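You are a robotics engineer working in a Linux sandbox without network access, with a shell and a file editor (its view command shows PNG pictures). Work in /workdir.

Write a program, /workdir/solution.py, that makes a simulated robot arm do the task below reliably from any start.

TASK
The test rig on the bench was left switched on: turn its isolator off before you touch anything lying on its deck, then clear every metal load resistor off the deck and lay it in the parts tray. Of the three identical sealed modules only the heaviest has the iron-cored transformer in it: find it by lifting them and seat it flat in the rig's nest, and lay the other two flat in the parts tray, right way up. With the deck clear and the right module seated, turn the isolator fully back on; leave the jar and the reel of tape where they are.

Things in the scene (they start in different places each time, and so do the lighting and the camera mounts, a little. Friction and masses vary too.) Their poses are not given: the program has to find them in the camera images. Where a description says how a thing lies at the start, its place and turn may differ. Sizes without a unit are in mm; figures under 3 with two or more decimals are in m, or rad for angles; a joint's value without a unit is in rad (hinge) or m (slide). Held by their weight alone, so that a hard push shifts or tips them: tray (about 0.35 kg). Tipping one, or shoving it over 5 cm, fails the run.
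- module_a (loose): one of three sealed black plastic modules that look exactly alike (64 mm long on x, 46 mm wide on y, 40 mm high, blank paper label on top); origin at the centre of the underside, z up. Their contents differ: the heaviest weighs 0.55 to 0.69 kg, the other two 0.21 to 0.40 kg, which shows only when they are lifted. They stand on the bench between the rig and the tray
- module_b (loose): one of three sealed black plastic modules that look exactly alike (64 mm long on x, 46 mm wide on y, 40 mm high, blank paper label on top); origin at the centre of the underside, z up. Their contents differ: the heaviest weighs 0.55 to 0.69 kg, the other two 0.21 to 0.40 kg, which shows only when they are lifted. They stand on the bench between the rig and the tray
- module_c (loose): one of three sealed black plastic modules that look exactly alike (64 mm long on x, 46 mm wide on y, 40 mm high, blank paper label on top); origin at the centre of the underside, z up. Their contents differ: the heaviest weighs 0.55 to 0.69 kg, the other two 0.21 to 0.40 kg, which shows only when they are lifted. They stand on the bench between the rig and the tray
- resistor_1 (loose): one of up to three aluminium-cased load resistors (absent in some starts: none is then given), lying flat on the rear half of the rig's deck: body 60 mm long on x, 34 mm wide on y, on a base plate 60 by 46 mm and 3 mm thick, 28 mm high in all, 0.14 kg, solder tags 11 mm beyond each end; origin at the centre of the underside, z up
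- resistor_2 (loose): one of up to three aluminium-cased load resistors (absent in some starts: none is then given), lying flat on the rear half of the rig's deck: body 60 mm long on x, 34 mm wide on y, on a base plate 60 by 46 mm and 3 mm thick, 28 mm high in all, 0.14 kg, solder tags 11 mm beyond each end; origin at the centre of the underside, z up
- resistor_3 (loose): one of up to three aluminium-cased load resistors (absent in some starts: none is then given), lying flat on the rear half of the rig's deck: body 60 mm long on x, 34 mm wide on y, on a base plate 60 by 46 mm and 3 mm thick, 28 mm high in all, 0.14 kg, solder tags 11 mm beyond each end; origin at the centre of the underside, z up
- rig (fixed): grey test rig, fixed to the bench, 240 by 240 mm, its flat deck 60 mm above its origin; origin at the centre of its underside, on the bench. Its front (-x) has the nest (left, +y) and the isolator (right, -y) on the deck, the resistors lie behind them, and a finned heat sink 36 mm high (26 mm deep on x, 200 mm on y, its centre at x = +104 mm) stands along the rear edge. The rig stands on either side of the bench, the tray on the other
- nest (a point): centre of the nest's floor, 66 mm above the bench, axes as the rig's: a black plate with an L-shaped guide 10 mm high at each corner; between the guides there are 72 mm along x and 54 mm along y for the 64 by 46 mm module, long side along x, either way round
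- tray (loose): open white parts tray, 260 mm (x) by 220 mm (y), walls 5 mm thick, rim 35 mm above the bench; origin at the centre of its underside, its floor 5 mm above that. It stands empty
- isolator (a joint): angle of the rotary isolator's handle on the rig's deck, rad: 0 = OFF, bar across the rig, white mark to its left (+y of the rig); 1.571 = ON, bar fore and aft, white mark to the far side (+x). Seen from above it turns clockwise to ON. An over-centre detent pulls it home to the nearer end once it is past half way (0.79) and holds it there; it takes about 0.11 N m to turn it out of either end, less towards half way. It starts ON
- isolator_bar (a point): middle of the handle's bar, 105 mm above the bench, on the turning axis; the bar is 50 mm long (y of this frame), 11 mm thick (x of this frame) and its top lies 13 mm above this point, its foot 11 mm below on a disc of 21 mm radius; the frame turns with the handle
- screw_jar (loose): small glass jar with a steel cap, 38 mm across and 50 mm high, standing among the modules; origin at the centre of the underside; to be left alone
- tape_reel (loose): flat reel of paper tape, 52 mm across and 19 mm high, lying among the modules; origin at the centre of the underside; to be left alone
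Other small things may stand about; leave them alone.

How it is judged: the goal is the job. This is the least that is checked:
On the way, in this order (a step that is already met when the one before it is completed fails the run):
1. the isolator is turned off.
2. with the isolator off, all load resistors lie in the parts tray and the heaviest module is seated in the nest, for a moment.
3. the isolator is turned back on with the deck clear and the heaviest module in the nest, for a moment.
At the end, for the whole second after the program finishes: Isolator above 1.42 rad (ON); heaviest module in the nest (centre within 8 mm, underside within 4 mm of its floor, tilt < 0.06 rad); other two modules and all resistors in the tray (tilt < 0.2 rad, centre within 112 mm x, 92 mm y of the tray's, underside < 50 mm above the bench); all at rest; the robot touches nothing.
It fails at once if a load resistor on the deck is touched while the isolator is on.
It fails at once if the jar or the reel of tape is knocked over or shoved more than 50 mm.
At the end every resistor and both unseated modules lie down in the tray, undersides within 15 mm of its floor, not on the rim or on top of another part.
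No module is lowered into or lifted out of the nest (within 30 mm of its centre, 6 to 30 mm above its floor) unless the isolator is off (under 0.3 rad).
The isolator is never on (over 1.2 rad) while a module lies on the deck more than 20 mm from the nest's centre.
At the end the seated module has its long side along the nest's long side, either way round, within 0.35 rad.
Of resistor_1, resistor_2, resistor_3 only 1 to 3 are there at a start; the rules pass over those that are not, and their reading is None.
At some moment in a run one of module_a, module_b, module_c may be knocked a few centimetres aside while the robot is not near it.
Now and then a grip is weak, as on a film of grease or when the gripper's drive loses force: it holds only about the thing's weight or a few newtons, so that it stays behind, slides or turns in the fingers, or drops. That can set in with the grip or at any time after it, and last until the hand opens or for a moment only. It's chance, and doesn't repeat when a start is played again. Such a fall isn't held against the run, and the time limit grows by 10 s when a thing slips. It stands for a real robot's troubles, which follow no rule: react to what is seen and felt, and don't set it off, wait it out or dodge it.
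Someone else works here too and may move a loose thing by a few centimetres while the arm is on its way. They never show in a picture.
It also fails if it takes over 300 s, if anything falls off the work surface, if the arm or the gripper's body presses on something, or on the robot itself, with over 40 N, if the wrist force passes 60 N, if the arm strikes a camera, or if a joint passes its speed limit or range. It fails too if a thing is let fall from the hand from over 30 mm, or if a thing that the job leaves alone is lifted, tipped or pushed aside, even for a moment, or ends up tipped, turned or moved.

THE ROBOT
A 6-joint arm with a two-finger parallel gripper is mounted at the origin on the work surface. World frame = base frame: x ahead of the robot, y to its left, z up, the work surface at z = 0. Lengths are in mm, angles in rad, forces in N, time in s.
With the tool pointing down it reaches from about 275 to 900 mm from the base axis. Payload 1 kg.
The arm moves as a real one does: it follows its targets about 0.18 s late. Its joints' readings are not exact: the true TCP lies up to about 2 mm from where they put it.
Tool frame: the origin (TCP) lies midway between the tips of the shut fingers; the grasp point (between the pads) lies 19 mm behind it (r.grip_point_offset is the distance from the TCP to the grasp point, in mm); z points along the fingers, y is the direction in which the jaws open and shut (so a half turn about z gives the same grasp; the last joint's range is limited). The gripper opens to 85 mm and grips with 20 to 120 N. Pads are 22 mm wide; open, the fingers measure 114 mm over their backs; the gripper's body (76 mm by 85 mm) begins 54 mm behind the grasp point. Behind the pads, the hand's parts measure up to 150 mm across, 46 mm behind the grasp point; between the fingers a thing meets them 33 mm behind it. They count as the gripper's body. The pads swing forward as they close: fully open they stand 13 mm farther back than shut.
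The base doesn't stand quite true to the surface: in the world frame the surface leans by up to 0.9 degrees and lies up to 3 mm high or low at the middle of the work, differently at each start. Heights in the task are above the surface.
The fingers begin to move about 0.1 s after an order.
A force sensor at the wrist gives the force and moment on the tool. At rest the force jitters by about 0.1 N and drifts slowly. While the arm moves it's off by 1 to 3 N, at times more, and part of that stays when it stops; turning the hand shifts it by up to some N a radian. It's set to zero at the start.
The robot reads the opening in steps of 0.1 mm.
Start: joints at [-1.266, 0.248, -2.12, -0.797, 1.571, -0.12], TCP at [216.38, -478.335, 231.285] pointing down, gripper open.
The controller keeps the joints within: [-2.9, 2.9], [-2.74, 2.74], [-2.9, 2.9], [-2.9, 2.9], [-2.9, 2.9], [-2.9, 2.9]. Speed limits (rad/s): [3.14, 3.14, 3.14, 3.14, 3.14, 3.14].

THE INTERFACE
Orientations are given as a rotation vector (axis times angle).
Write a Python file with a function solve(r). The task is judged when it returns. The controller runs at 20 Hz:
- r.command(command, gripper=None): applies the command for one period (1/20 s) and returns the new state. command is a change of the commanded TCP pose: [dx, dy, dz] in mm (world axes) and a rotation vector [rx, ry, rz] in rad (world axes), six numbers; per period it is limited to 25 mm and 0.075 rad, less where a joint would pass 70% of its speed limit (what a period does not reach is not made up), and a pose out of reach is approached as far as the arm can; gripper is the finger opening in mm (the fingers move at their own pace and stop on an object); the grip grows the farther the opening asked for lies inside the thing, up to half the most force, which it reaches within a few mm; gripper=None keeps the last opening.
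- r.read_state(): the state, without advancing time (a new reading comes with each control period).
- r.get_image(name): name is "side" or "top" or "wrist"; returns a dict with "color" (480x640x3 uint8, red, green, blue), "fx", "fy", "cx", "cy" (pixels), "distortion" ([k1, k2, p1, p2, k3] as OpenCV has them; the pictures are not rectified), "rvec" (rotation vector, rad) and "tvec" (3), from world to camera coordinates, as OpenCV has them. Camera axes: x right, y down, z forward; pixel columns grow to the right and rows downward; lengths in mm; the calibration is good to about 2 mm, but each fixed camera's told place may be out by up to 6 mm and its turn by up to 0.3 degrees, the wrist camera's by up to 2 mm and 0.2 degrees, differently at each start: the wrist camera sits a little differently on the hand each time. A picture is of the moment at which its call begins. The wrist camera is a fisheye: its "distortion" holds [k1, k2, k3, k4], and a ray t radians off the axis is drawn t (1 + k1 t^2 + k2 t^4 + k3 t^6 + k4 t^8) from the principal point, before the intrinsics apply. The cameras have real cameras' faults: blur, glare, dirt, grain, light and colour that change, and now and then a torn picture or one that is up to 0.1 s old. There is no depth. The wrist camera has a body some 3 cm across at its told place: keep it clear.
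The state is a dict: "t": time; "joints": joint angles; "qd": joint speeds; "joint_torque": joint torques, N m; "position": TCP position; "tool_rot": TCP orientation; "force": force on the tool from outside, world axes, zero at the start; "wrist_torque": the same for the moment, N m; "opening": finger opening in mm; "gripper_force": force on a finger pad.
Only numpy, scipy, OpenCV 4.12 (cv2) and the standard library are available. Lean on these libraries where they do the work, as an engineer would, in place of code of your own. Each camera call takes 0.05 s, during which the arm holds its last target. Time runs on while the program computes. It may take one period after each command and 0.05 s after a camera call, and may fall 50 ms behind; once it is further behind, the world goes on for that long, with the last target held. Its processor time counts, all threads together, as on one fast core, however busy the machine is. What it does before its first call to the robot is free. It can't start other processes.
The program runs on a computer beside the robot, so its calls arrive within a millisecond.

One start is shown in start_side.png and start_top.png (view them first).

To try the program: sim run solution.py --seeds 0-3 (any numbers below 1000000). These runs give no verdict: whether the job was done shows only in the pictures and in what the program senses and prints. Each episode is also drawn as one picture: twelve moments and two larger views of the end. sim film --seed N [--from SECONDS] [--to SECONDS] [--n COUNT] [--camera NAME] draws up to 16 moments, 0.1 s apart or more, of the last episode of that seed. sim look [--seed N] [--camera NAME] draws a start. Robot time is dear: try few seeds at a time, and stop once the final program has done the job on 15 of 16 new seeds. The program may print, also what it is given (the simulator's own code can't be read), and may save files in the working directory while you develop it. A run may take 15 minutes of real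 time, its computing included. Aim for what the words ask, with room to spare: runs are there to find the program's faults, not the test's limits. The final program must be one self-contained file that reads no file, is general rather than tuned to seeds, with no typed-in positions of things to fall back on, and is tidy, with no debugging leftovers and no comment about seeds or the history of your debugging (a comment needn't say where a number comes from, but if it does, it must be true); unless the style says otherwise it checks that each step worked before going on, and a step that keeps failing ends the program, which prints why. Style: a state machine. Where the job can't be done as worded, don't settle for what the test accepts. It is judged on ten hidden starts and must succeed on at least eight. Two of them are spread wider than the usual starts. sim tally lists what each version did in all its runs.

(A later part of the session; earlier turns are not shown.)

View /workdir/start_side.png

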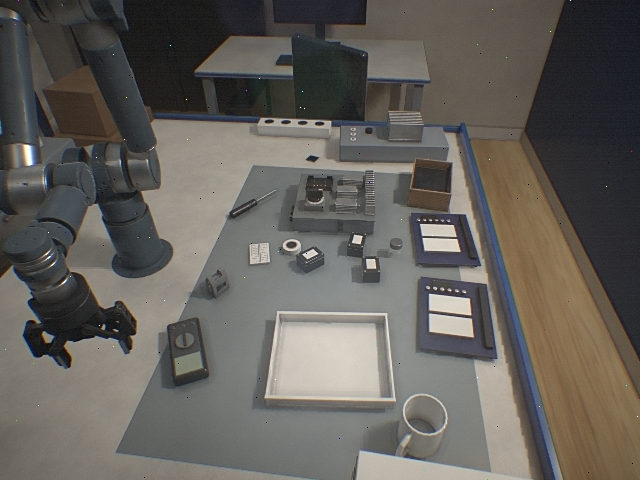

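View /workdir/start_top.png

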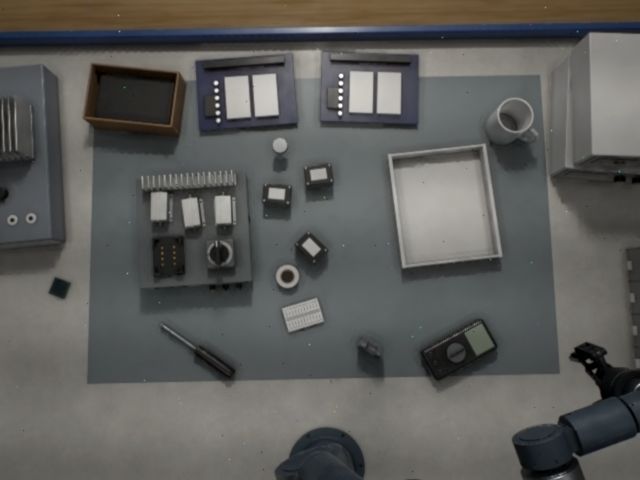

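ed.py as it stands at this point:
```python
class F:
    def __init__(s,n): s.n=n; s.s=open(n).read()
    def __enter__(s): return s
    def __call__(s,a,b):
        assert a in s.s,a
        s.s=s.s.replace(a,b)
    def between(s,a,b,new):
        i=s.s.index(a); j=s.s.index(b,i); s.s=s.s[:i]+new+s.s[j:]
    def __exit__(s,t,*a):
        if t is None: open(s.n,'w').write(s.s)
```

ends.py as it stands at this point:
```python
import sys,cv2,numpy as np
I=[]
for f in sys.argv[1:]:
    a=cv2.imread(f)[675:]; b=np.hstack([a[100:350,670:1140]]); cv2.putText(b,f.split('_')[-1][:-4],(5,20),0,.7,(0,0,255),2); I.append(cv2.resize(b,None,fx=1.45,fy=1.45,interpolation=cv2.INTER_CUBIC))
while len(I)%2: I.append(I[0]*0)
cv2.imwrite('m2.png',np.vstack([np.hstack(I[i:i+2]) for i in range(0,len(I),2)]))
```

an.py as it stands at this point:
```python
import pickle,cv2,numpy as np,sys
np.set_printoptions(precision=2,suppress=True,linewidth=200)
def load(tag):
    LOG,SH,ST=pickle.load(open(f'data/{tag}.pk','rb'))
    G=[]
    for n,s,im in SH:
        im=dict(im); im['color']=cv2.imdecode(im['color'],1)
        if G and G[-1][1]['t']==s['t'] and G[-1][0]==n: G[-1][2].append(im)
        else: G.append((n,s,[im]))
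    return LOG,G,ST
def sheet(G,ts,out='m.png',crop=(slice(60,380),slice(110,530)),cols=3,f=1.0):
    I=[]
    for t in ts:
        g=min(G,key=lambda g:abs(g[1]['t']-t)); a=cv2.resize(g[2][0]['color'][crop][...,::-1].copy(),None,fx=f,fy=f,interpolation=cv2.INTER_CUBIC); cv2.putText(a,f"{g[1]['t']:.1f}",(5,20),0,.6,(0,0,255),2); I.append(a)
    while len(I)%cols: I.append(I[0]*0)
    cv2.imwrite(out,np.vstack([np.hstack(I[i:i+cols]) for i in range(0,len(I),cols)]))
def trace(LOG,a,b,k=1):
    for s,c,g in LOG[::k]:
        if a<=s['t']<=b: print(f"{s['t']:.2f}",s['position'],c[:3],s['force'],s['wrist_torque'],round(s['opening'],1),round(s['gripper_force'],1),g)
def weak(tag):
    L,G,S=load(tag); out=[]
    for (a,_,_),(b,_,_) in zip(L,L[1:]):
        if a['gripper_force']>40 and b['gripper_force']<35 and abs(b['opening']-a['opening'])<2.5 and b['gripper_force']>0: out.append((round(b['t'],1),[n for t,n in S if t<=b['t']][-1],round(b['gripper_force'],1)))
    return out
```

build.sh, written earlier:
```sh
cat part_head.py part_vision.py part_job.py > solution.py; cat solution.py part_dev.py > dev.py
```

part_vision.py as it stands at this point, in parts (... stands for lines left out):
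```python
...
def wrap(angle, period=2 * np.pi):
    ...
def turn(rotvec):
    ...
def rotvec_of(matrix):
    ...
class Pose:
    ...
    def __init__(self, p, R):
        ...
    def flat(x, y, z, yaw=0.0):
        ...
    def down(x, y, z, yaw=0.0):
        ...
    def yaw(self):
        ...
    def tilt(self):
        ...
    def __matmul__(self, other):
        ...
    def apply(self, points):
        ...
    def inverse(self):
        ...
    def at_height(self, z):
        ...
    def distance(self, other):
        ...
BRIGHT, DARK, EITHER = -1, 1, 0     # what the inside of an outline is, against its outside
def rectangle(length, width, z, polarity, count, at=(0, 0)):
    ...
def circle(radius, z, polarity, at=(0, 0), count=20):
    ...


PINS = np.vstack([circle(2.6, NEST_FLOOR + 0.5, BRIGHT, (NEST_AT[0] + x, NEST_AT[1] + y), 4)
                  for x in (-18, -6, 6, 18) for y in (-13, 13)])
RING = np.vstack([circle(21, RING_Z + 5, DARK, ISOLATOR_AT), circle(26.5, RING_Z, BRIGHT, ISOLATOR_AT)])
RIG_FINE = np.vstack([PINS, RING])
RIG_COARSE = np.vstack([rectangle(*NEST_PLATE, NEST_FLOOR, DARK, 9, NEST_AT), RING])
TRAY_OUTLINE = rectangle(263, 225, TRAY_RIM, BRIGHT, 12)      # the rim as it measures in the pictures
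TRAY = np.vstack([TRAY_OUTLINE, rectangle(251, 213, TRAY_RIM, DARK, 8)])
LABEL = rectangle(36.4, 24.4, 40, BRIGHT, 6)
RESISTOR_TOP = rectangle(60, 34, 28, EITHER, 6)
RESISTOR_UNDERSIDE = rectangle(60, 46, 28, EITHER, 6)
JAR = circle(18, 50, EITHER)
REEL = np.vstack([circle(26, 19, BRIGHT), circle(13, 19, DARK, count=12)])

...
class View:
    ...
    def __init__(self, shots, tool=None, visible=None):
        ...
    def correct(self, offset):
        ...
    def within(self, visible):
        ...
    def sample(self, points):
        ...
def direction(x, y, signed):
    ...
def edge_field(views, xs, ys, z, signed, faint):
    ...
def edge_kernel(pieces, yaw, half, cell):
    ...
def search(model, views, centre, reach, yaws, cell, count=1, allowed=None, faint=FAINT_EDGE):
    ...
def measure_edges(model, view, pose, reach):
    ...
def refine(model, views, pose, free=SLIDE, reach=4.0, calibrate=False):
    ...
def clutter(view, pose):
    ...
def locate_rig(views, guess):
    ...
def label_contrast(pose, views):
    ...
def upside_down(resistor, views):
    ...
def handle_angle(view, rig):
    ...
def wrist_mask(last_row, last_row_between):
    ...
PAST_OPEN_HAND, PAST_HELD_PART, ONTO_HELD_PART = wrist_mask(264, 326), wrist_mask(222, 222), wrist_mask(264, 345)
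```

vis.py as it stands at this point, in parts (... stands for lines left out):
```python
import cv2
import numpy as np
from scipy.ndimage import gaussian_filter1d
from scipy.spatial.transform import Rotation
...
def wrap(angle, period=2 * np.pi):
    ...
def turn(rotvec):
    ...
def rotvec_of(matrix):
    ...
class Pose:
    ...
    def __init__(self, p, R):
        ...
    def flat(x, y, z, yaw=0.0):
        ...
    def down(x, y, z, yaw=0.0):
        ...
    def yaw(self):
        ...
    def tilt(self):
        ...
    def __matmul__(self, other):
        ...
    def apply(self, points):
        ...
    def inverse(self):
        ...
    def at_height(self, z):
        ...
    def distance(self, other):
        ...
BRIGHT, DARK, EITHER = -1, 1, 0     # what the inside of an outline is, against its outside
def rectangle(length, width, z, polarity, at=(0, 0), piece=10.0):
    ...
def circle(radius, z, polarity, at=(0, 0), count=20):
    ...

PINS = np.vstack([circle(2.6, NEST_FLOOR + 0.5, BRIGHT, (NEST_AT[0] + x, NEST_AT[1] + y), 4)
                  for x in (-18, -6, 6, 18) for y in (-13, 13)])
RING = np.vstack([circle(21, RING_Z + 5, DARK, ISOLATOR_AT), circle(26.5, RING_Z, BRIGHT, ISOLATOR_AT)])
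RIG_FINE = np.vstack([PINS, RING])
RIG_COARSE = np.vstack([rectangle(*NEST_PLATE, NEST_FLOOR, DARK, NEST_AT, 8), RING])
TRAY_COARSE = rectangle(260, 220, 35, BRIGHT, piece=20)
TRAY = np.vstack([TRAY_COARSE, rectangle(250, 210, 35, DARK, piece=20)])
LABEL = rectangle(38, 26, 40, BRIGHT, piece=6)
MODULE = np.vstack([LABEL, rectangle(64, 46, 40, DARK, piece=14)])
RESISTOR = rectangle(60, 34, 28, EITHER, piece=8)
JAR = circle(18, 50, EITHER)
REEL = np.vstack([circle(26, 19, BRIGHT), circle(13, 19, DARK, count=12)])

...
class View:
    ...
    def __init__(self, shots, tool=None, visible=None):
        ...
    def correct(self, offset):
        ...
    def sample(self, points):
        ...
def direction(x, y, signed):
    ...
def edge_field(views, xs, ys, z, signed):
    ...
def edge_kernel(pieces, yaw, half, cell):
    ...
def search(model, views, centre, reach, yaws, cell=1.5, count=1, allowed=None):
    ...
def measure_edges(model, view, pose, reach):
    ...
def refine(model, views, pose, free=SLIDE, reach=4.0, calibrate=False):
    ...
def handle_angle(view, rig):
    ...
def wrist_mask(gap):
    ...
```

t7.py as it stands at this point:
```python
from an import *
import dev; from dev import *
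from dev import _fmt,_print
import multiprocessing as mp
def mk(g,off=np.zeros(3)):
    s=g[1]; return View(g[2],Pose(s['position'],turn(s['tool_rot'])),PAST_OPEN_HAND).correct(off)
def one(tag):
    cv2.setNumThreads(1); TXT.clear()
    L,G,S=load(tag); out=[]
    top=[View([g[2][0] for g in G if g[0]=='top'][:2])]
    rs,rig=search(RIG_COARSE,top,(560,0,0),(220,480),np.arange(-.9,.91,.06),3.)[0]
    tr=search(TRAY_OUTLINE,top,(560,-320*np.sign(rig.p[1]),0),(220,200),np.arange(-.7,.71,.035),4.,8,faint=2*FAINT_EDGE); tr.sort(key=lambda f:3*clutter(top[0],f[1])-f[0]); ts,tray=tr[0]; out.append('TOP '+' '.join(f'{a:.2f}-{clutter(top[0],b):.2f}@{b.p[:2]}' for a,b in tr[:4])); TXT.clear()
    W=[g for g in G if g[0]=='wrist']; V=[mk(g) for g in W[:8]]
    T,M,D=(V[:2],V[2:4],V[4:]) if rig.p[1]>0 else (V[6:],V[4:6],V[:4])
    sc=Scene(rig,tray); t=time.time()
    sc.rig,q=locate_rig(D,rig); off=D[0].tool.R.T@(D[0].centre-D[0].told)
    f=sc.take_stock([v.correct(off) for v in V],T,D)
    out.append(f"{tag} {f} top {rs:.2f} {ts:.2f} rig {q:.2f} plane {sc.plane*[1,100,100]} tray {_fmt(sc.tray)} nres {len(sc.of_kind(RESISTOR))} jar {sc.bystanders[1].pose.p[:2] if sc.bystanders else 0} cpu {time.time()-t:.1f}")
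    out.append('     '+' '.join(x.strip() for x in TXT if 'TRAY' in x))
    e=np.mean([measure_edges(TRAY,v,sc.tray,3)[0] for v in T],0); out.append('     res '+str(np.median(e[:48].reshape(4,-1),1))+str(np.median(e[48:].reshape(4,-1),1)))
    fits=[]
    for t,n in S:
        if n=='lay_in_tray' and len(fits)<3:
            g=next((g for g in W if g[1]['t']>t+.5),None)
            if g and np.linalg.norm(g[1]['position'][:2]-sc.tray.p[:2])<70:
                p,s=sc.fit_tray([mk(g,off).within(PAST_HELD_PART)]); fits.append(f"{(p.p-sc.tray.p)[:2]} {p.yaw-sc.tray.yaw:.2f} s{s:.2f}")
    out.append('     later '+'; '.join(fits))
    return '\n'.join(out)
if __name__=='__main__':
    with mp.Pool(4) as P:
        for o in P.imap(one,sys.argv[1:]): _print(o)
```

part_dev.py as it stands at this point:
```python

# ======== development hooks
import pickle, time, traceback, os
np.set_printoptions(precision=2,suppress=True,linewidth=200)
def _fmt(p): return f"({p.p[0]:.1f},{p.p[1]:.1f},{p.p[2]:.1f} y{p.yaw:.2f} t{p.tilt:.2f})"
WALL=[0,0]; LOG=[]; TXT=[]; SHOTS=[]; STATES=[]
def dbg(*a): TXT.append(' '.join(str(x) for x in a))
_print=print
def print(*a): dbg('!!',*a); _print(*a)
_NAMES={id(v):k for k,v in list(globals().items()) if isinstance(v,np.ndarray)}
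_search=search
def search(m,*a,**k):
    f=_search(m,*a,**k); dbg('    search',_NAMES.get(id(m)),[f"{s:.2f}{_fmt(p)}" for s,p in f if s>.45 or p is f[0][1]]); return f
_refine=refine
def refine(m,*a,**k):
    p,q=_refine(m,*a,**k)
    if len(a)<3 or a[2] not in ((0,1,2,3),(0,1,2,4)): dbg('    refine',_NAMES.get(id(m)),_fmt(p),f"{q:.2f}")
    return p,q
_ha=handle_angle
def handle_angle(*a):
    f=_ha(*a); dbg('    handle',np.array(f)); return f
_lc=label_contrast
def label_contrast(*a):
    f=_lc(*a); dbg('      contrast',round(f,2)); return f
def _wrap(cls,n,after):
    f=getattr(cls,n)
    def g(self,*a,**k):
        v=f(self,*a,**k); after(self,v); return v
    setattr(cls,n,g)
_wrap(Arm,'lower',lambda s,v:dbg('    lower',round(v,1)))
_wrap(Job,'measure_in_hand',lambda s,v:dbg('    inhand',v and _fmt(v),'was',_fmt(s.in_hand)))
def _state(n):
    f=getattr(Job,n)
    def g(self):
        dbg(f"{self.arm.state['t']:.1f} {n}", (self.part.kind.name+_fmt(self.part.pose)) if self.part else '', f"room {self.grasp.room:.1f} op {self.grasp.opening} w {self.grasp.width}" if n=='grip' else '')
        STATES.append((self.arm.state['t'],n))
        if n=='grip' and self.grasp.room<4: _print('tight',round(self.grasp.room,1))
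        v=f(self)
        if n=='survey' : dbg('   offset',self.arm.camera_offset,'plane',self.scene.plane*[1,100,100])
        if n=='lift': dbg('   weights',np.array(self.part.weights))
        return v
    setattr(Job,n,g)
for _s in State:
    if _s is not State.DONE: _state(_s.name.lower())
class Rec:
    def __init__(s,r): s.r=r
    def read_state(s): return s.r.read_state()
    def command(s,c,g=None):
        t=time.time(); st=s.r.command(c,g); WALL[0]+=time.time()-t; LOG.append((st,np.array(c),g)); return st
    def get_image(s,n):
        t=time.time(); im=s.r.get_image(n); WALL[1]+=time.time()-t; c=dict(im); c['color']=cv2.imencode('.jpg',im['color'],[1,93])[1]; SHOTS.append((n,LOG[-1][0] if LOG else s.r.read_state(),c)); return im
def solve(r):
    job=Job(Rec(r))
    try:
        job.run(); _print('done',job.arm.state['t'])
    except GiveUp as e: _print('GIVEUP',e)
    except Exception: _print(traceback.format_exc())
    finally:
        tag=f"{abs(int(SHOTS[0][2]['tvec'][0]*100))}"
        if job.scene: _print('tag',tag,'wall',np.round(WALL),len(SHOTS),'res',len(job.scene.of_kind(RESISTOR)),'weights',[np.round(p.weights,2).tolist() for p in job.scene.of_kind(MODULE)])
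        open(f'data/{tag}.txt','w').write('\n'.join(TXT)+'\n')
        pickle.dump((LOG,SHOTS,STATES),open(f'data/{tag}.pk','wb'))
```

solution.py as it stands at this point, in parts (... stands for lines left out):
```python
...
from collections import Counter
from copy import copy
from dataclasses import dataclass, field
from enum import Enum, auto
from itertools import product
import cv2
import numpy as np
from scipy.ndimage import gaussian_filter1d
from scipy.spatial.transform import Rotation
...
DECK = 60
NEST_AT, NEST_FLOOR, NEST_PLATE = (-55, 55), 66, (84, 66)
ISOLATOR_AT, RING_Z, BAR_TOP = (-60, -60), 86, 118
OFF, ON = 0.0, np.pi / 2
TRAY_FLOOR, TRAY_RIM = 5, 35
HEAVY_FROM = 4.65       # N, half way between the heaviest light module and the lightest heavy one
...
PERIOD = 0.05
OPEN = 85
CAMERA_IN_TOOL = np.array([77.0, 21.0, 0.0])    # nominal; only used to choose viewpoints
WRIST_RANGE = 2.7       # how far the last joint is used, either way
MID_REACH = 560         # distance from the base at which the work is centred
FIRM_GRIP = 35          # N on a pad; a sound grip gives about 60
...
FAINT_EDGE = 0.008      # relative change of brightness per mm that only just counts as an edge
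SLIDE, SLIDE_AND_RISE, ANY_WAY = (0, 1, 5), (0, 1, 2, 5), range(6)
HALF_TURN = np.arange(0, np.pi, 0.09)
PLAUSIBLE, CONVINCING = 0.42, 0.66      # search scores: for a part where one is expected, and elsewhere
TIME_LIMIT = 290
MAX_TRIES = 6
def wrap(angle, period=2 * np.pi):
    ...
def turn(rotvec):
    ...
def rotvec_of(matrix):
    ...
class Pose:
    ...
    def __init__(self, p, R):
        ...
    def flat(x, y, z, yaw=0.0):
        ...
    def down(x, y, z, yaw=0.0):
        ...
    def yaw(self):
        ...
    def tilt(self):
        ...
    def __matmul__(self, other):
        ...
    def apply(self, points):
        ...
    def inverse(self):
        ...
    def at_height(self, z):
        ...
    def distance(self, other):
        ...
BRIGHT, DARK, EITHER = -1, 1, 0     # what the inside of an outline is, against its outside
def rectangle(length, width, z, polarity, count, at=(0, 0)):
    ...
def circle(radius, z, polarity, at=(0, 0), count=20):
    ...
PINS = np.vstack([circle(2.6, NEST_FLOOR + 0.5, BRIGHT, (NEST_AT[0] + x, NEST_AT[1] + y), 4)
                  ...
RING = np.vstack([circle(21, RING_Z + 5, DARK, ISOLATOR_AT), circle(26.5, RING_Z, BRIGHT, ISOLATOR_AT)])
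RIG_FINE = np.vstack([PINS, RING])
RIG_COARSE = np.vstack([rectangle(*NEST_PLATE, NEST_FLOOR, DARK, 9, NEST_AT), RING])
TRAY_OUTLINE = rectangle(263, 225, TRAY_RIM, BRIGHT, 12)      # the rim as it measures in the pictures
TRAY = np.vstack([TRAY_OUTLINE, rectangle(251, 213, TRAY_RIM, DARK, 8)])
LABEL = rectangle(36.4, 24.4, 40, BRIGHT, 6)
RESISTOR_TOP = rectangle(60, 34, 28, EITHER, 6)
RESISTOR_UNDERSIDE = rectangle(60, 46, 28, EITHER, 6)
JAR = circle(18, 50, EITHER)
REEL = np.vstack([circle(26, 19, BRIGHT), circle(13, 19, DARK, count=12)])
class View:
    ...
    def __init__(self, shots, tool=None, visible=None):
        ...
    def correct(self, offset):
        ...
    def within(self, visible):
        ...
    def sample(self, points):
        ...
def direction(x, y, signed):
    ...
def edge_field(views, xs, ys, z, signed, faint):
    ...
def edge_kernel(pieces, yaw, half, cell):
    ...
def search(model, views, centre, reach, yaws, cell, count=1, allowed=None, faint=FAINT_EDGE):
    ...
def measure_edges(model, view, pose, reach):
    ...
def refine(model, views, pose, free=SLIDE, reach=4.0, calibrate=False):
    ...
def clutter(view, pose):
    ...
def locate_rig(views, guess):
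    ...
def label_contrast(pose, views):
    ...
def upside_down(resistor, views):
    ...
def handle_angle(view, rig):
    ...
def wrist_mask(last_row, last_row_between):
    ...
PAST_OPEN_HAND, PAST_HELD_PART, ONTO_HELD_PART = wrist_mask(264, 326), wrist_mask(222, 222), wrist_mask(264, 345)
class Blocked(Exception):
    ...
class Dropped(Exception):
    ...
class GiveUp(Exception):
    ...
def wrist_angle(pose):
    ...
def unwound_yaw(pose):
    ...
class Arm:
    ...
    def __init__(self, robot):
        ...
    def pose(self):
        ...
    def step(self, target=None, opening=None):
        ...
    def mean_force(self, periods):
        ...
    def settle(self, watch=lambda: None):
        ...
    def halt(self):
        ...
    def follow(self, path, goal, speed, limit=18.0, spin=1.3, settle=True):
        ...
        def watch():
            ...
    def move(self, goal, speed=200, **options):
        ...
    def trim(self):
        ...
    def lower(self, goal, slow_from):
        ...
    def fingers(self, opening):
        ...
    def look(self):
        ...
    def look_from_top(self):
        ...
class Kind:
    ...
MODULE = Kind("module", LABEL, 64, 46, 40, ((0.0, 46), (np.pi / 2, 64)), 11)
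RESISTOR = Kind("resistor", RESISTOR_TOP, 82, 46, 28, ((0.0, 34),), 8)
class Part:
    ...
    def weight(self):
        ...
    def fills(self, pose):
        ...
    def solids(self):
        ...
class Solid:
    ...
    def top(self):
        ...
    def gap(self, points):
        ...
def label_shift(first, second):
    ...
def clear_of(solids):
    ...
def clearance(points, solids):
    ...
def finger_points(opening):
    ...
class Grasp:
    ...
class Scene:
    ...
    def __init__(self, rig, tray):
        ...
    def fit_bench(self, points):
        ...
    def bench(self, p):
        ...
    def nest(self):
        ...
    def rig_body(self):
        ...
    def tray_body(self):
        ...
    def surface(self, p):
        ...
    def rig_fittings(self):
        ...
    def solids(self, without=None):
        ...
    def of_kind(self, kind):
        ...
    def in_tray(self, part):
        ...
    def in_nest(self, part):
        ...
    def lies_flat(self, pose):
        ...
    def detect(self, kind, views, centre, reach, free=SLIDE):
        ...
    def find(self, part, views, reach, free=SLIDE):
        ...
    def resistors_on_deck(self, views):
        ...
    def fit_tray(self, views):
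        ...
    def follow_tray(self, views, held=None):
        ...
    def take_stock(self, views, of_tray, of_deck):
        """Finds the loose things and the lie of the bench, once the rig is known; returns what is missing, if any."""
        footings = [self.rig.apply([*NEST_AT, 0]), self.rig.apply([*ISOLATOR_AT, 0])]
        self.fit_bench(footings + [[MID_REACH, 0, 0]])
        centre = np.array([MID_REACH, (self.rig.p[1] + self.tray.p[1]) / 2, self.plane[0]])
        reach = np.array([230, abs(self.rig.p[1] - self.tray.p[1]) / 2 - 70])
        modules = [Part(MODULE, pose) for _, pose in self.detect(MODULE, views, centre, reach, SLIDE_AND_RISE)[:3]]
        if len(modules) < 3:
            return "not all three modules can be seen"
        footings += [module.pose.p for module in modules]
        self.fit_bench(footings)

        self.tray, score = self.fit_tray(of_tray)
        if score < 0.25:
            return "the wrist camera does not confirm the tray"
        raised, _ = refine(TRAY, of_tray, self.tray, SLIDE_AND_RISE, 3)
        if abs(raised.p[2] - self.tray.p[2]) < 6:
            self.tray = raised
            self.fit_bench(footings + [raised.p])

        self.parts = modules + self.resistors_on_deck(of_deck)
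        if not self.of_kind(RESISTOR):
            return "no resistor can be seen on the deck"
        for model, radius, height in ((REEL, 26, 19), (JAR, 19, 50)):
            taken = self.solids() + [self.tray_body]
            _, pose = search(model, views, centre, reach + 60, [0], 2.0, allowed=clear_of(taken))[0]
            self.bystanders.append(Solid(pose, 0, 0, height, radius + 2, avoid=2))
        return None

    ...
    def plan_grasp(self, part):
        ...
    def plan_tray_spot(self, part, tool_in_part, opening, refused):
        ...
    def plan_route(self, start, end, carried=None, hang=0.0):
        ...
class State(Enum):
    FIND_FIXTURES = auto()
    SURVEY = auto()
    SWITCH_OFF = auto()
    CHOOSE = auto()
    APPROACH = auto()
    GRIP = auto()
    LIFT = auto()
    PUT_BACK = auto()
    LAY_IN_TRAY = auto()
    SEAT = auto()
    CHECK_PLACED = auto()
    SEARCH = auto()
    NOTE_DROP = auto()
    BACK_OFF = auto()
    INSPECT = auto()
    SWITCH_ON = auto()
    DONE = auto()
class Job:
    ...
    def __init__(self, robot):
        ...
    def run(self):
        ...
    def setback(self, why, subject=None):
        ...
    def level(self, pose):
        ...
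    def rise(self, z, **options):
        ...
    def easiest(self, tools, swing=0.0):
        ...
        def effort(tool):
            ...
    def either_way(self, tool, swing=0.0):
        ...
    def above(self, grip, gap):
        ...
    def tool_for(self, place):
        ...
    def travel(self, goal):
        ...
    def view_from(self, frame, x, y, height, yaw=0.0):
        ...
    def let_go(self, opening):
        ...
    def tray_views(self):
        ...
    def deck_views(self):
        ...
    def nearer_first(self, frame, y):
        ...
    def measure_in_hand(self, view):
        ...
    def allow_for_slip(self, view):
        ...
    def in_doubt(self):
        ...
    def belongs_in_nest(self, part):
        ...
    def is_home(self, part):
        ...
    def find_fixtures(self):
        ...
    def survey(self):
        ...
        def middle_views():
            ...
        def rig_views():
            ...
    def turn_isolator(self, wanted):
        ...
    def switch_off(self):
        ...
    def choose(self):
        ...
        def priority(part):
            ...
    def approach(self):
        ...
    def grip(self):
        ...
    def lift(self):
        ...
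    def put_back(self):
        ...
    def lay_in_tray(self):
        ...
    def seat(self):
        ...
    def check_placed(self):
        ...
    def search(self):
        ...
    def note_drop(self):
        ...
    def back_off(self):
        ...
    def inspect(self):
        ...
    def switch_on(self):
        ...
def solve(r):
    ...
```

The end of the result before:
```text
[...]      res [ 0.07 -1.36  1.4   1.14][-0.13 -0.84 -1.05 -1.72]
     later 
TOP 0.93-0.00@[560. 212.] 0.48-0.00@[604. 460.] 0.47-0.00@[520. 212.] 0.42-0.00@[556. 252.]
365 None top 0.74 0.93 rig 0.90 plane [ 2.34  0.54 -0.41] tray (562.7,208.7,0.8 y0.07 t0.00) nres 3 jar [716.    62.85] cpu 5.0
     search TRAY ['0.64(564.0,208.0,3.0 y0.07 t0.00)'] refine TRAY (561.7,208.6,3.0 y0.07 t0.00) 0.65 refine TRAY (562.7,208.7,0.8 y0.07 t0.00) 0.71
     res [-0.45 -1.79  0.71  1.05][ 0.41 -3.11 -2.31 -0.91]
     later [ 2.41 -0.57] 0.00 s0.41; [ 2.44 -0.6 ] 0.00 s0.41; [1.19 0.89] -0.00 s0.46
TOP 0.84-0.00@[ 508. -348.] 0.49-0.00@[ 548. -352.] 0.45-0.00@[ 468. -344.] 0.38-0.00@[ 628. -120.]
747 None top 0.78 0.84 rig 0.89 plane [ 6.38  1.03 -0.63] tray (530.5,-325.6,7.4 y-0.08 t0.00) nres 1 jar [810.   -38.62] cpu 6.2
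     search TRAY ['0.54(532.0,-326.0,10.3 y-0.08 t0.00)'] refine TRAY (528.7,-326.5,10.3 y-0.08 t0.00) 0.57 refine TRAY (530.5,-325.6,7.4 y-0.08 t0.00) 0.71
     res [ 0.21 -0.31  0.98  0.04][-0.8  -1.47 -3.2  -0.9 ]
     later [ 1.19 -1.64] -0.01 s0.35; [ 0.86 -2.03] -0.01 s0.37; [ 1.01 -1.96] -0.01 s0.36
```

```bash
cd /workdir; python3 - <<'E'
from ed import F
with F('part_vision.py') as r:
    r("rectangle(263, 225,","rectangle(260, 225,"); r("rectangle(251, 213,","rectangle(250, 210,")
with F('part_job.py') as r:
    r("search(model, views, centre, reach + 60, [0], 2.0, allowed=clear_of(taken))[0]","search(model, views, centre, reach + [0, 60], [0], 2.0, 3, clear_of(taken))[0]")
with F('t7.py') as r:
    r("if 'TRAY' in x","if 'JAR' in x or 'REEL' in x")
    r("out.append('TOP '","('TOP '"); r("out.append('     res '","('     res '")
with F('part_dev.py') as r:
    r("if s>.45 or","if s>(.2 if m is JAR else .45) or")
E
sh build.sh; OMP_NUM_THREADS=1 python3 t7.py 334 1465 3634 2588 2527 956 3233 2913 2157 213 2082 482 365 747 | sed 's/ y0.00 t0.00//g'
```

```text
334 None top 0.78 0.93 rig 0.87 plane [ 0.91 -0.36  0.83] tray (555.3,-296.7,-2.1 y-0.13 t0.00) nres 2 jar [664.    92.67] cpu 4.3
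     search REEL ['0.99(432.0,110.7,0.3)'] search JAR ['0.53(664.0,92.7,0.3)', '0.41(778.0,-13.3,0.3)', '0.39(664.0,50.7,0.3)']
     later [-0.76 -0.01] 0.00 s0.41; [-0.75  0.14] 0.00 s0.40; [-0.71 -0.02] 0.00 s0.41
1465 None top 0.85 0.89 rig 0.90 plane [ 4.96 -0.21  0.76] tray (535.6,-338.0,2.4 y0.08 t0.00) nres 2 jar [686.   133.91] cpu 4.8
     search REEL ['0.86(440.0,113.9,0.6)'] search JAR ['0.60(686.0,133.9,0.6)', '0.44(780.0,-16.1,0.6)', '0.42(780.0,57.9,0.6)']
     later [-0.43 -0.23] -0.00 s0.39; [0.42 0.72] -0.00 s0.45; [0.4  0.69] -0.00 s0.43
3634 None top 0.82 0.92 rig 0.82 plane [ 1.46 -0.59 -0.12] tray (578.1,247.7,1.1 y-0.02 t0.00) nres 3 jar [716.    76.03] cpu 4.3
     search REEL ['0.97(398.0,94.0,0.2)'] search JAR ['0.58(716.0,76.0,0.2)', '0.52(776.0,-16.0,0.2)', '0.44(352.0,26.0,0.2)']
     later [0.4  0.39] -0.00 s0.47; [0.39 0.4 ] -0.00 s0.47; [0.39 0.38] -0.00 s0.48
2588 None top 0.80 0.86 rig 0.89 plane [0.43 1.25 0.4 ] tray (422.7,396.9,0.4 y-0.09 t0.00) nres 2 jar [660.   135.84] cpu 4.8
     search REEL ['0.98(458.0,149.8,-0.2)', '0.55(790.0,259.8,-0.2)'] search JAR ['0.87(660.0,135.8,-0.2)', '0.46(774.0,-10.2,-0.2)', '0.42(762.0,225.8,-0.2)']
     later [1.76 0.56] 0.01 s0.46; [1.77 0.57] 0.01 s0.46; [1.7  0.55] 0.01 s0.46
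2527 None top 0.86 0.88 rig 0.90 plane [ 2.53 -0.48 -0.36] tray (492.9,-307.5,4.1 y-0.09 t0.00) nres 3 jar [720.    86.13] cpu 4.8
     search REEL ['0.97(392.0,136.1,0.2)'] search JAR ['0.58(720.0,86.1,0.2)', '0.49(350.0,68.1,0.2)', '0.38(352.0,-9.9,0.2)']
     later [-1.16  0.22] 0.01 s0.46; [-1.15  0.26] 0.00 s0.47; [-1.17  0.29] 0.01 s0.47
956 None top 0.84 0.88 rig 0.91 plane [ 1.66 -0.24 -0.16] tray (509.1,-296.7,2.0 y-0.03 t0.00) nres 2 jar [684.   129.94] cpu 4.7
     search REEL ['0.89(330.0,-26.1,0.1)'] search JAR ['0.61(684.0,129.9,0.1)', '0.44(746.0,275.9,0.1)', '0.42(682.0,-90.1,0.1)']
     later [-0.98  0.43] 0.00 s0.46; [-0.99  0.43] 0.00 s0.47; [-0.89  0.43] 0.00 s0.46
3233 None top 0.77 0.52 rig 0.83 plane [ 1.08 -0.71 -0.45] tray (462.4,330.8,0.6 y0.13 t0.00) nres 2 jar [694.    72.47] cpu 4.3
     search REEL ['0.87(434.0,112.5,0.3)'] search JAR ['0.58(694.0,72.5,0.3)', '0.43(778.0,66.5,0.3)', '0.42(774.0,218.5,0.3)']
     later [0.04 0.64] -0.00 s0.49; [0.06 0.65] -0.00 s0.49; [0.08 0.72] -0.00 s0.49
2913 None top 0.81 0.59 rig 0.89 plane [0.24 0.3  1.2 ] tray (480.1,-421.4,-5.0 y-0.04 t0.00) nres 1 jar [684.   209.34] cpu 4.6
     search REEL ['0.37(344.0,73.3,0.3)'] search JAR ['0.86(684.0,209.3,0.3)', '0.81(342.0,243.3,0.3)', '0.48(790.0,249.3,0.3)']
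     later [-0.07 -0.06] -0.00 s0.41; [-0.08  0.  ] -0.00 s0.41; [-0.06  0.05] -0.00 s0.42
2157 None top 0.87 0.85 rig 0.90 plane [-0.37 -0.09  1.22] tray (567.0,347.8,4.2 y-0.13 t0.00) nres 1 jar [670.   134.67] cpu 4.5
     search REEL ['0.93(418.0,120.7,-0.3)'] search JAR ['0.71(670.0,134.7,-0.3)', '0.44(386.0,26.7,-0.3)', '0.43(776.0,64.7,-0.3)']
     later [-0.49 -0.04] 0.00 s0.47; [0.33 0.54] 0.00 s0.49; [-0.56 -0.12] 0.00 s0.46
213 None top 0.81 0.89 rig 0.83 plane [ 4.86 -0.93  0.15] tray (517.0,-314.0,4.7 y-0.04 t0.00) nres 2 jar [698.    95.76] cpu 4.4
     search REEL ['0.86(396.0,117.8,0.5)'] search JAR ['0.60(698.0,95.8,0.5)', '0.47(772.0,-14.2,0.5)', '0.45(398.0,-8.2,0.5)']
     later 
2082 None top 0.78 0.62 rig 0.90 plane [4.58 1.32 1.19] tray (438.3,421.7,8.0 y0.11 t0.00) nres 1 jar [696.   108.63] cpu 5.2
     search REEL ['0.96(432.0,76.6,-0.1)'] search JAR ['0.84(696.0,108.6,-0.1)', '0.45(758.0,242.6,-0.1)', '0.42(486.0,10.6,-0.1)']
     later [1.59 0.65] 0.01 s0.35; [1.49 0.67] 0.00 s0.35; [1.56 0.7 ] 0.00 s0.38
482 None top 0.86 0.94 rig 0.93 plane [ 1.58 -1.52  0.42] tray (493.4,-374.1,0.5 y0.11 t0.00) nres 1 jar [664.   94.5] cpu 4.9
     search REEL ['0.97(430.0,114.5,0.4)'] search JAR ['0.58(664.0,94.5,0.4)', '0.46(696.0,58.5,0.4)', '0.43(776.0,52.5,0.4)']
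     later 
365 None top 0.74 0.91 rig 0.90 plane [ 2.61  0.48 -0.27] tray (563.4,208.4,1.6 y0.07 t0.00) nres 3 jar [716.    62.85] cpu 4.4
     search REEL ['0.83(390.0,58.8,0.2)'] search JAR ['0.82(716.0,62.8,0.2)', '0.36(778.0,-35.2,0.2)', '0.31(618.0,36.8,0.2)']
     later [1.37 0.21] 0.00 s0.44; [1.33 0.2 ] 0.00 s0.44; [0.2  0.83] -0.00 s0.47
747 None top 0.78 0.83 rig 0.89 plane [ 6.7   0.79 -0.88] tray (530.5,-326.5,9.0 y-0.08 t0.00) nres 1 jar [698.   169.38] cpu 4.9
     search REEL ['0.91(404.0,131.4,0.2)'] search JAR ['0.43(698.0,169.4,0.2)', '0.42(784.0,255.4,0.2)', '0.41(746.0,265.4,0.2)']
     later [0.54 0.33] -0.00 s0.36; [0.67 0.31] -0.00 s0.38; [0.74 0.42] -0.00 s0.37
```

```bash
cd /workdir; python3 - <<'E'
from ed import F
with F('part_job.py') as r:
    r("search(model, views, centre, reach + [0, 60], [0], 2.0, 3, clear_of(taken))[0]","search(model, views, centre, reach + [20, 60], [0], 2.0, 3, clear_of(taken))[0]")
    r("        for model, radius, height in ((REEL","        centre = np.array([MID_REACH - 30, centre[1], self.bench(centre)])\n        for model, radius, height in ((REEL")
with F('t7.py') as r:
    r("    fits=[]","""    cc=np.array([530,(sc.rig.p[1]+sc.tray.p[1])/2,sc.plane[0]]); row=[]
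    for rr,zz,ft in((17,50,1),(18,50,1),(19,50,1),(18,47,1),(18,50,2),(18,50,.5)):
        f=dev._search(circle(rr,zz,EITHER),V,cc,(250,260),[0],2.,2,clear_of(sc.solids()[:-1]+[sc.tray_body]),faint=ft*FAINT_EDGE); row.append(f'{f[0][0]:.2f}/{f[1][0]:.2f}')
    out.append('     '+' '.join(row)+' '+_fmt(dev._refine(JAR,V,sc.bystanders[1].pose,(0,1,2))[0]))
    fits=[]""")
E
sh build.sh; OMP_NUM_THREADS=1 python3 t7.py 334 1465 3634 2527 956 3233 2913 213 482 747 | sed 's/ y0.00 t0.00//g' | grep -v -E 'later|None'
```

```text
     search REEL ['0.99(432.0,110.7,0.9)'] search JAR ['0.54(664.0,92.7,0.9)', '0.41(778.0,-13.3,0.9)', '0.39(662.0,52.7,0.9)']
     0.43/0.43 0.41/0.39 0.40/0.38 0.42/0.40 0.39/0.32 0.43/0.43 (662.0,91.1,2.1)
     search REEL ['0.89(442.0,115.9,4.8)'] search JAR ['0.56(686.0,131.9,4.8)', '0.52(704.0,83.9,4.8)', '0.44(778.0,-16.1,4.8)']
     0.49/0.44 0.51/0.45 0.50/0.43 0.45/0.42 0.41/0.41 0.58/0.46 (686.2,130.2,5.3)
     search REEL ['0.97(398.0,94.0,1.5)'] search JAR ['0.54(716.0,76.0,1.5)', '0.54(776.0,-16.0,1.5)', '0.46(354.0,26.0,1.5)']
     0.51/0.43 0.54/0.46 0.49/0.42 0.49/0.43 0.48/0.41 0.57/0.49 (718.0,75.6,-3.1)
     search REEL ['0.98(392.0,136.1,2.5)'] search JAR ['0.59(722.0,88.1,2.5)', '0.46(312.0,-55.9,2.5)', '0.43(352.0,70.1,2.5)']
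     0.47/0.47 0.46/0.44 0.44/0.42 0.49/0.46 0.40/0.39 0.48/0.45 (721.8,87.8,2.6)
     search REEL ['0.99(326.0,-26.1,1.7)'] search JAR ['0.59(684.0,131.9,1.7)', '0.43(746.0,275.9,1.7)', '0.41(774.0,-10.1,1.7)']
     0.45/0.44 0.41/0.39 0.41/0.40 0.42/0.40 0.36/0.34 0.44/0.43 (685.2,132.1,-0.5)
     search REEL ['0.87(434.0,114.5,0.9)'] search JAR ['0.56(694.0,72.5,0.9)', '0.47(310.0,278.5,0.9)', '0.43(778.0,66.5,0.9)']
     0.47/0.44 0.47/0.43 0.45/0.42 0.46/0.42 0.45/0.37 0.50/0.48 (696.8,73.2,-3.2)
     search REEL ['0.98(320.0,239.3,-0.4)'] search JAR ['0.84(684.0,209.3,-0.4)', '0.43(364.0,99.3,-0.4)', '0.41(302.0,-96.7,-0.4)']
     0.43/0.39 0.43/0.41 0.45/0.41 0.41/0.41 0.37/0.35 0.48/0.48 (683.0,209.0,1.6)
     search REEL ['0.98(396.0,117.8,4.8)'] search JAR ['0.60(696.0,95.8,4.8)', '0.48(770.0,-14.2,4.8)', '0.42(402.0,-10.2,4.8)']
     0.47/0.44 0.46/0.43 0.45/0.45 0.49/0.43 0.41/0.36 0.63/0.49 (698.3,95.5,4.5)
     search REEL ['0.97(430.0,114.5,1.4)'] search JAR ['0.57(664.0,94.5,1.4)', '0.48(696.0,58.5,1.4)', '0.47(302.0,-93.5,1.4)']
     0.49/0.49 0.47/0.47 0.45/0.44 0.49/0.45 0.44/0.38 0.53/0.49 (666.5,93.2,1.1)
     search REEL ['0.95(408.0,133.4,6.9)'] search JAR ['0.42(742.0,265.4,6.9)', '0.39(772.0,-14.6,6.9)', '0.37(306.0,-88.6,6.9)']
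     0.42/0.42 0.41/0.38 0.39/0.36 0.38/0.38 0.38/0.35 0.46/0.42 (741.6,265.0,8.8)
```

```bash
cd /workdir; python3 - <<'E'
from ed import F
with F('part_job.py') as r:
    r('''            _, pose = search(model, views, centre, reach + [20, 60], [0], 2.0, 3, clear_of(taken))[0]
            self.bystanders.append(Solid(pose, 0, 0, height, radius + 2, avoid=2))''','''            found = search(model, views, centre, reach + [20, 60], [0], 2.0, 3, clear_of(taken))
            self.bystanders += [Solid(pose, 0, 0, height, radius + 2, avoid=2) for score, pose in found
                                if score > 0.88 * found[0][0]]      # the jar is faint: avoid every likely place''')
    r("taken = self.rig_fittings() + self.bystanders","taken = self.rig_fittings()")
E
sh build.sh; time sim run dev.py --seeds 10,23,100,101
```

```text
seed 10: ran (104.66 s, 3.36 s of it while the program computed)
  peaks (forces smoothed over 0.04 s; joint_speed as a share of its limit): {'wrist_N': 8.91, 'joint_speed': 0.48}; upsets: ['module_b knocked at 17.9 s']
  printed:
    54.3 s: the module or a neighbour is not where it was
    67.5 s: looking for the module
    done 103.2583
    tag 482 wall [355. 154.] 80 res 1 weights [[6.42], [3.64], [2.52]]
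seed 23: ran (107.13 s, 3.08 s of it while the program computed)
  peaks (forces smoothed over 0.04 s; joint_speed as a share of its limit): {'wrist_N': 8.58, 'joint_speed': 0.45}; upsets: ['tray was moved 27 mm at 1.3 s', 'module_c knocked at 36.3 s']
  printed:
    38.4 s: looking for the resistor
    75.9 s: the module or a neighbour is not where it was
    done 105.7333
    tag 747 wall [358. 170.] 80 res 1 weights [[3.49], [6.52], [2.83]]
seed 100: ran (137.52 s, 4.17 s of it while the program computed)
  peaks (forces smoothed over 0.04 s; joint_speed as a share of its limit): {'wrist_N': 7.35, 'joint_speed': 0.45}; upsets: ['module_c knocked at 8.7 s']
  printed:
    86.2 s: looking for the module
    92.3 s: the module or a neighbour is not where it was
    done 136.1167
    tag 817 wall [476. 172.] 92 res 3 weights [[6.73], [2.59], [3.72]]
seed 101: ran (124.3 s, 3.2 s of it while the program computed)
  peaks (forces smoothed over 0.04 s; joint_speed as a share of its limit): {'wrist_N': 10.72, 'joint_speed': 0.45}; upsets: ['module_a knocked at 32.5 s']
  printed:
    56.0 s: the module or a neighbour is not where it was
    71.1 s: looking for the module
    done 122.9
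    tag 3103 wall [425. 199.] 88 res 2 weights [[2.24], [5.83], [3.92]]
seed 10 drawn, picture: /workdir/pics/film_25_10.png
seed 23 drawn, picture: /workdir/pics/film_25_23.png
seed 100 drawn, picture: /workdir/pics/film_25_100.png
seed 101 drawn, picture: /workdir/pics/film_25_101.png
4 run

real	11m44.958s
user	0m0.083s
sys	0m0.029s
```

```bash
cd /workdir; for t in 482 747 817 3103; do grep -B9 -E '^[0-9.]+ search' data/$t.txt | cut -c1-210; grep -A30 -E '^[0-9.]+ search' data/$t.txt | grep -m1 choose; echo; done; python3 ends.py pics/film_25_*; python3 -c "
from an import *
I=[]
for tag,t in ((482,67.5),(747,38.4),(817,86.2),(3103,71.1)):
    L,G,S=load(tag); sheet(G,[t],out='a.png',cols=1,f=1.3); I.append(cv2.imread('a.png')); print(weak(tag))
cv2.imwrite('m.png',np.vstack([np.hstack(I[:2]),np.hstack(I[2:])]))"
```

View /workdir/m.png

View /workdir/m2.png

```text
    inhand (-0.5,1.4,9.0 y-3.14 t0.03) was (0.0,0.0,11.0 y-3.14 t0.00)
   weights [6.42]
59.6 seat module(714.6,-37.2,-0.9 y3.09 t0.00) 
    inhand (-0.0,1.7,8.5 y-3.14 t0.02) was (0.0,0.0,11.0 y-3.14 t0.00)
    lower -0.1
67.5 check_placed module(479.5,344.7,70.0 y-0.09 t0.00) 
    search LABEL ['0.98(481.5,344.7,70.0 y3.06 t0.00)']
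    refine LABEL (480.8,344.8,70.0 y3.05 t0.00) 0.98
      contrast 1.29
67.5 search module(479.5,344.7,70.0 y-0.09 t0.00) 

28.4 lift resistor(557.3,308.0,64.0 y0.27 t0.00) 
   weights []
29.4 lay_in_tray resistor(557.3,308.0,64.0 y0.27 t0.00) 
    search TRAY ['0.41(530.6,-326.5,9.3 y-0.08 t0.00)']
    refine TRAY (530.8,-326.3,9.3 y-0.08 t0.00) 0.64
    lower -0.1
38.4 check_placed resistor(526.7,-376.3,14.7 y1.49 t0.00) 
    search RESISTOR_TOP ['0.51(526.7,-392.3,14.7 y1.44 t0.00)']
    refine RESISTOR_TOP (526.1,-394.3,14.7 y1.46 t0.00) 0.51
38.4 search resistor(526.7,-376.3,14.7 y1.49 t0.00) 
43.0 choose resistor(528.3,-376.4,14.5 y1.49 t0.00) 

    inhand (0.2,0.7,10.3 y-3.14 t0.01) was (0.0,0.0,11.0 y-3.14 t0.00)
   weights [6.73]
78.4 seat module(515.2,-71.6,1.6 y2.63 t0.00) 
    inhand (-0.1,0.9,9.7 y-3.14 t0.02) was (0.0,0.0,11.0 y-3.14 t0.00)
    lower 0.7
86.2 check_placed module(475.3,366.2,67.2 y-0.13 t0.00) 
    search LABEL ['0.97(475.3,366.2,67.2 y3.06 t0.00)']
    refine LABEL (475.9,366.4,67.2 y3.01 t0.00) 0.98
      contrast 1.23
86.2 search module(475.3,366.2,67.2 y-0.13 t0.00) 

68.8 choose module(381.7,326.2,1.5 y1.54 t0.00) 
68.8 approach module(601.0,-30.5,3.2 y0.67 t0.00) 
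    search LABEL ['0.69(581.0,-92.5,2.5 y0.72 t0.00)', '0.53(681.0,-80.5,2.5 y2.52 t0.00)', '0.47(535.0,-80.5,2.5 y2.43 t0.00)']
    refine LABEL (580.7,-92.9,2.5 y0.57 t0.00) 0.28
    refine LABEL (685.7,-79.2,2.5 y2.34 t0.00) 0.64
      contrast 0.83
    refine LABEL (531.7,-79.4,2.5 y2.52 t0.00) 0.59
      contrast 0.0
    refine LABEL (680.2,-30.0,2.5 y0.11 t0.00) 0.29
71.1 search module(601.0,-30.5,3.2 y0.67 t0.00) 

[]
[]
[]
[(45.1, 'lift', 17.3)]
```

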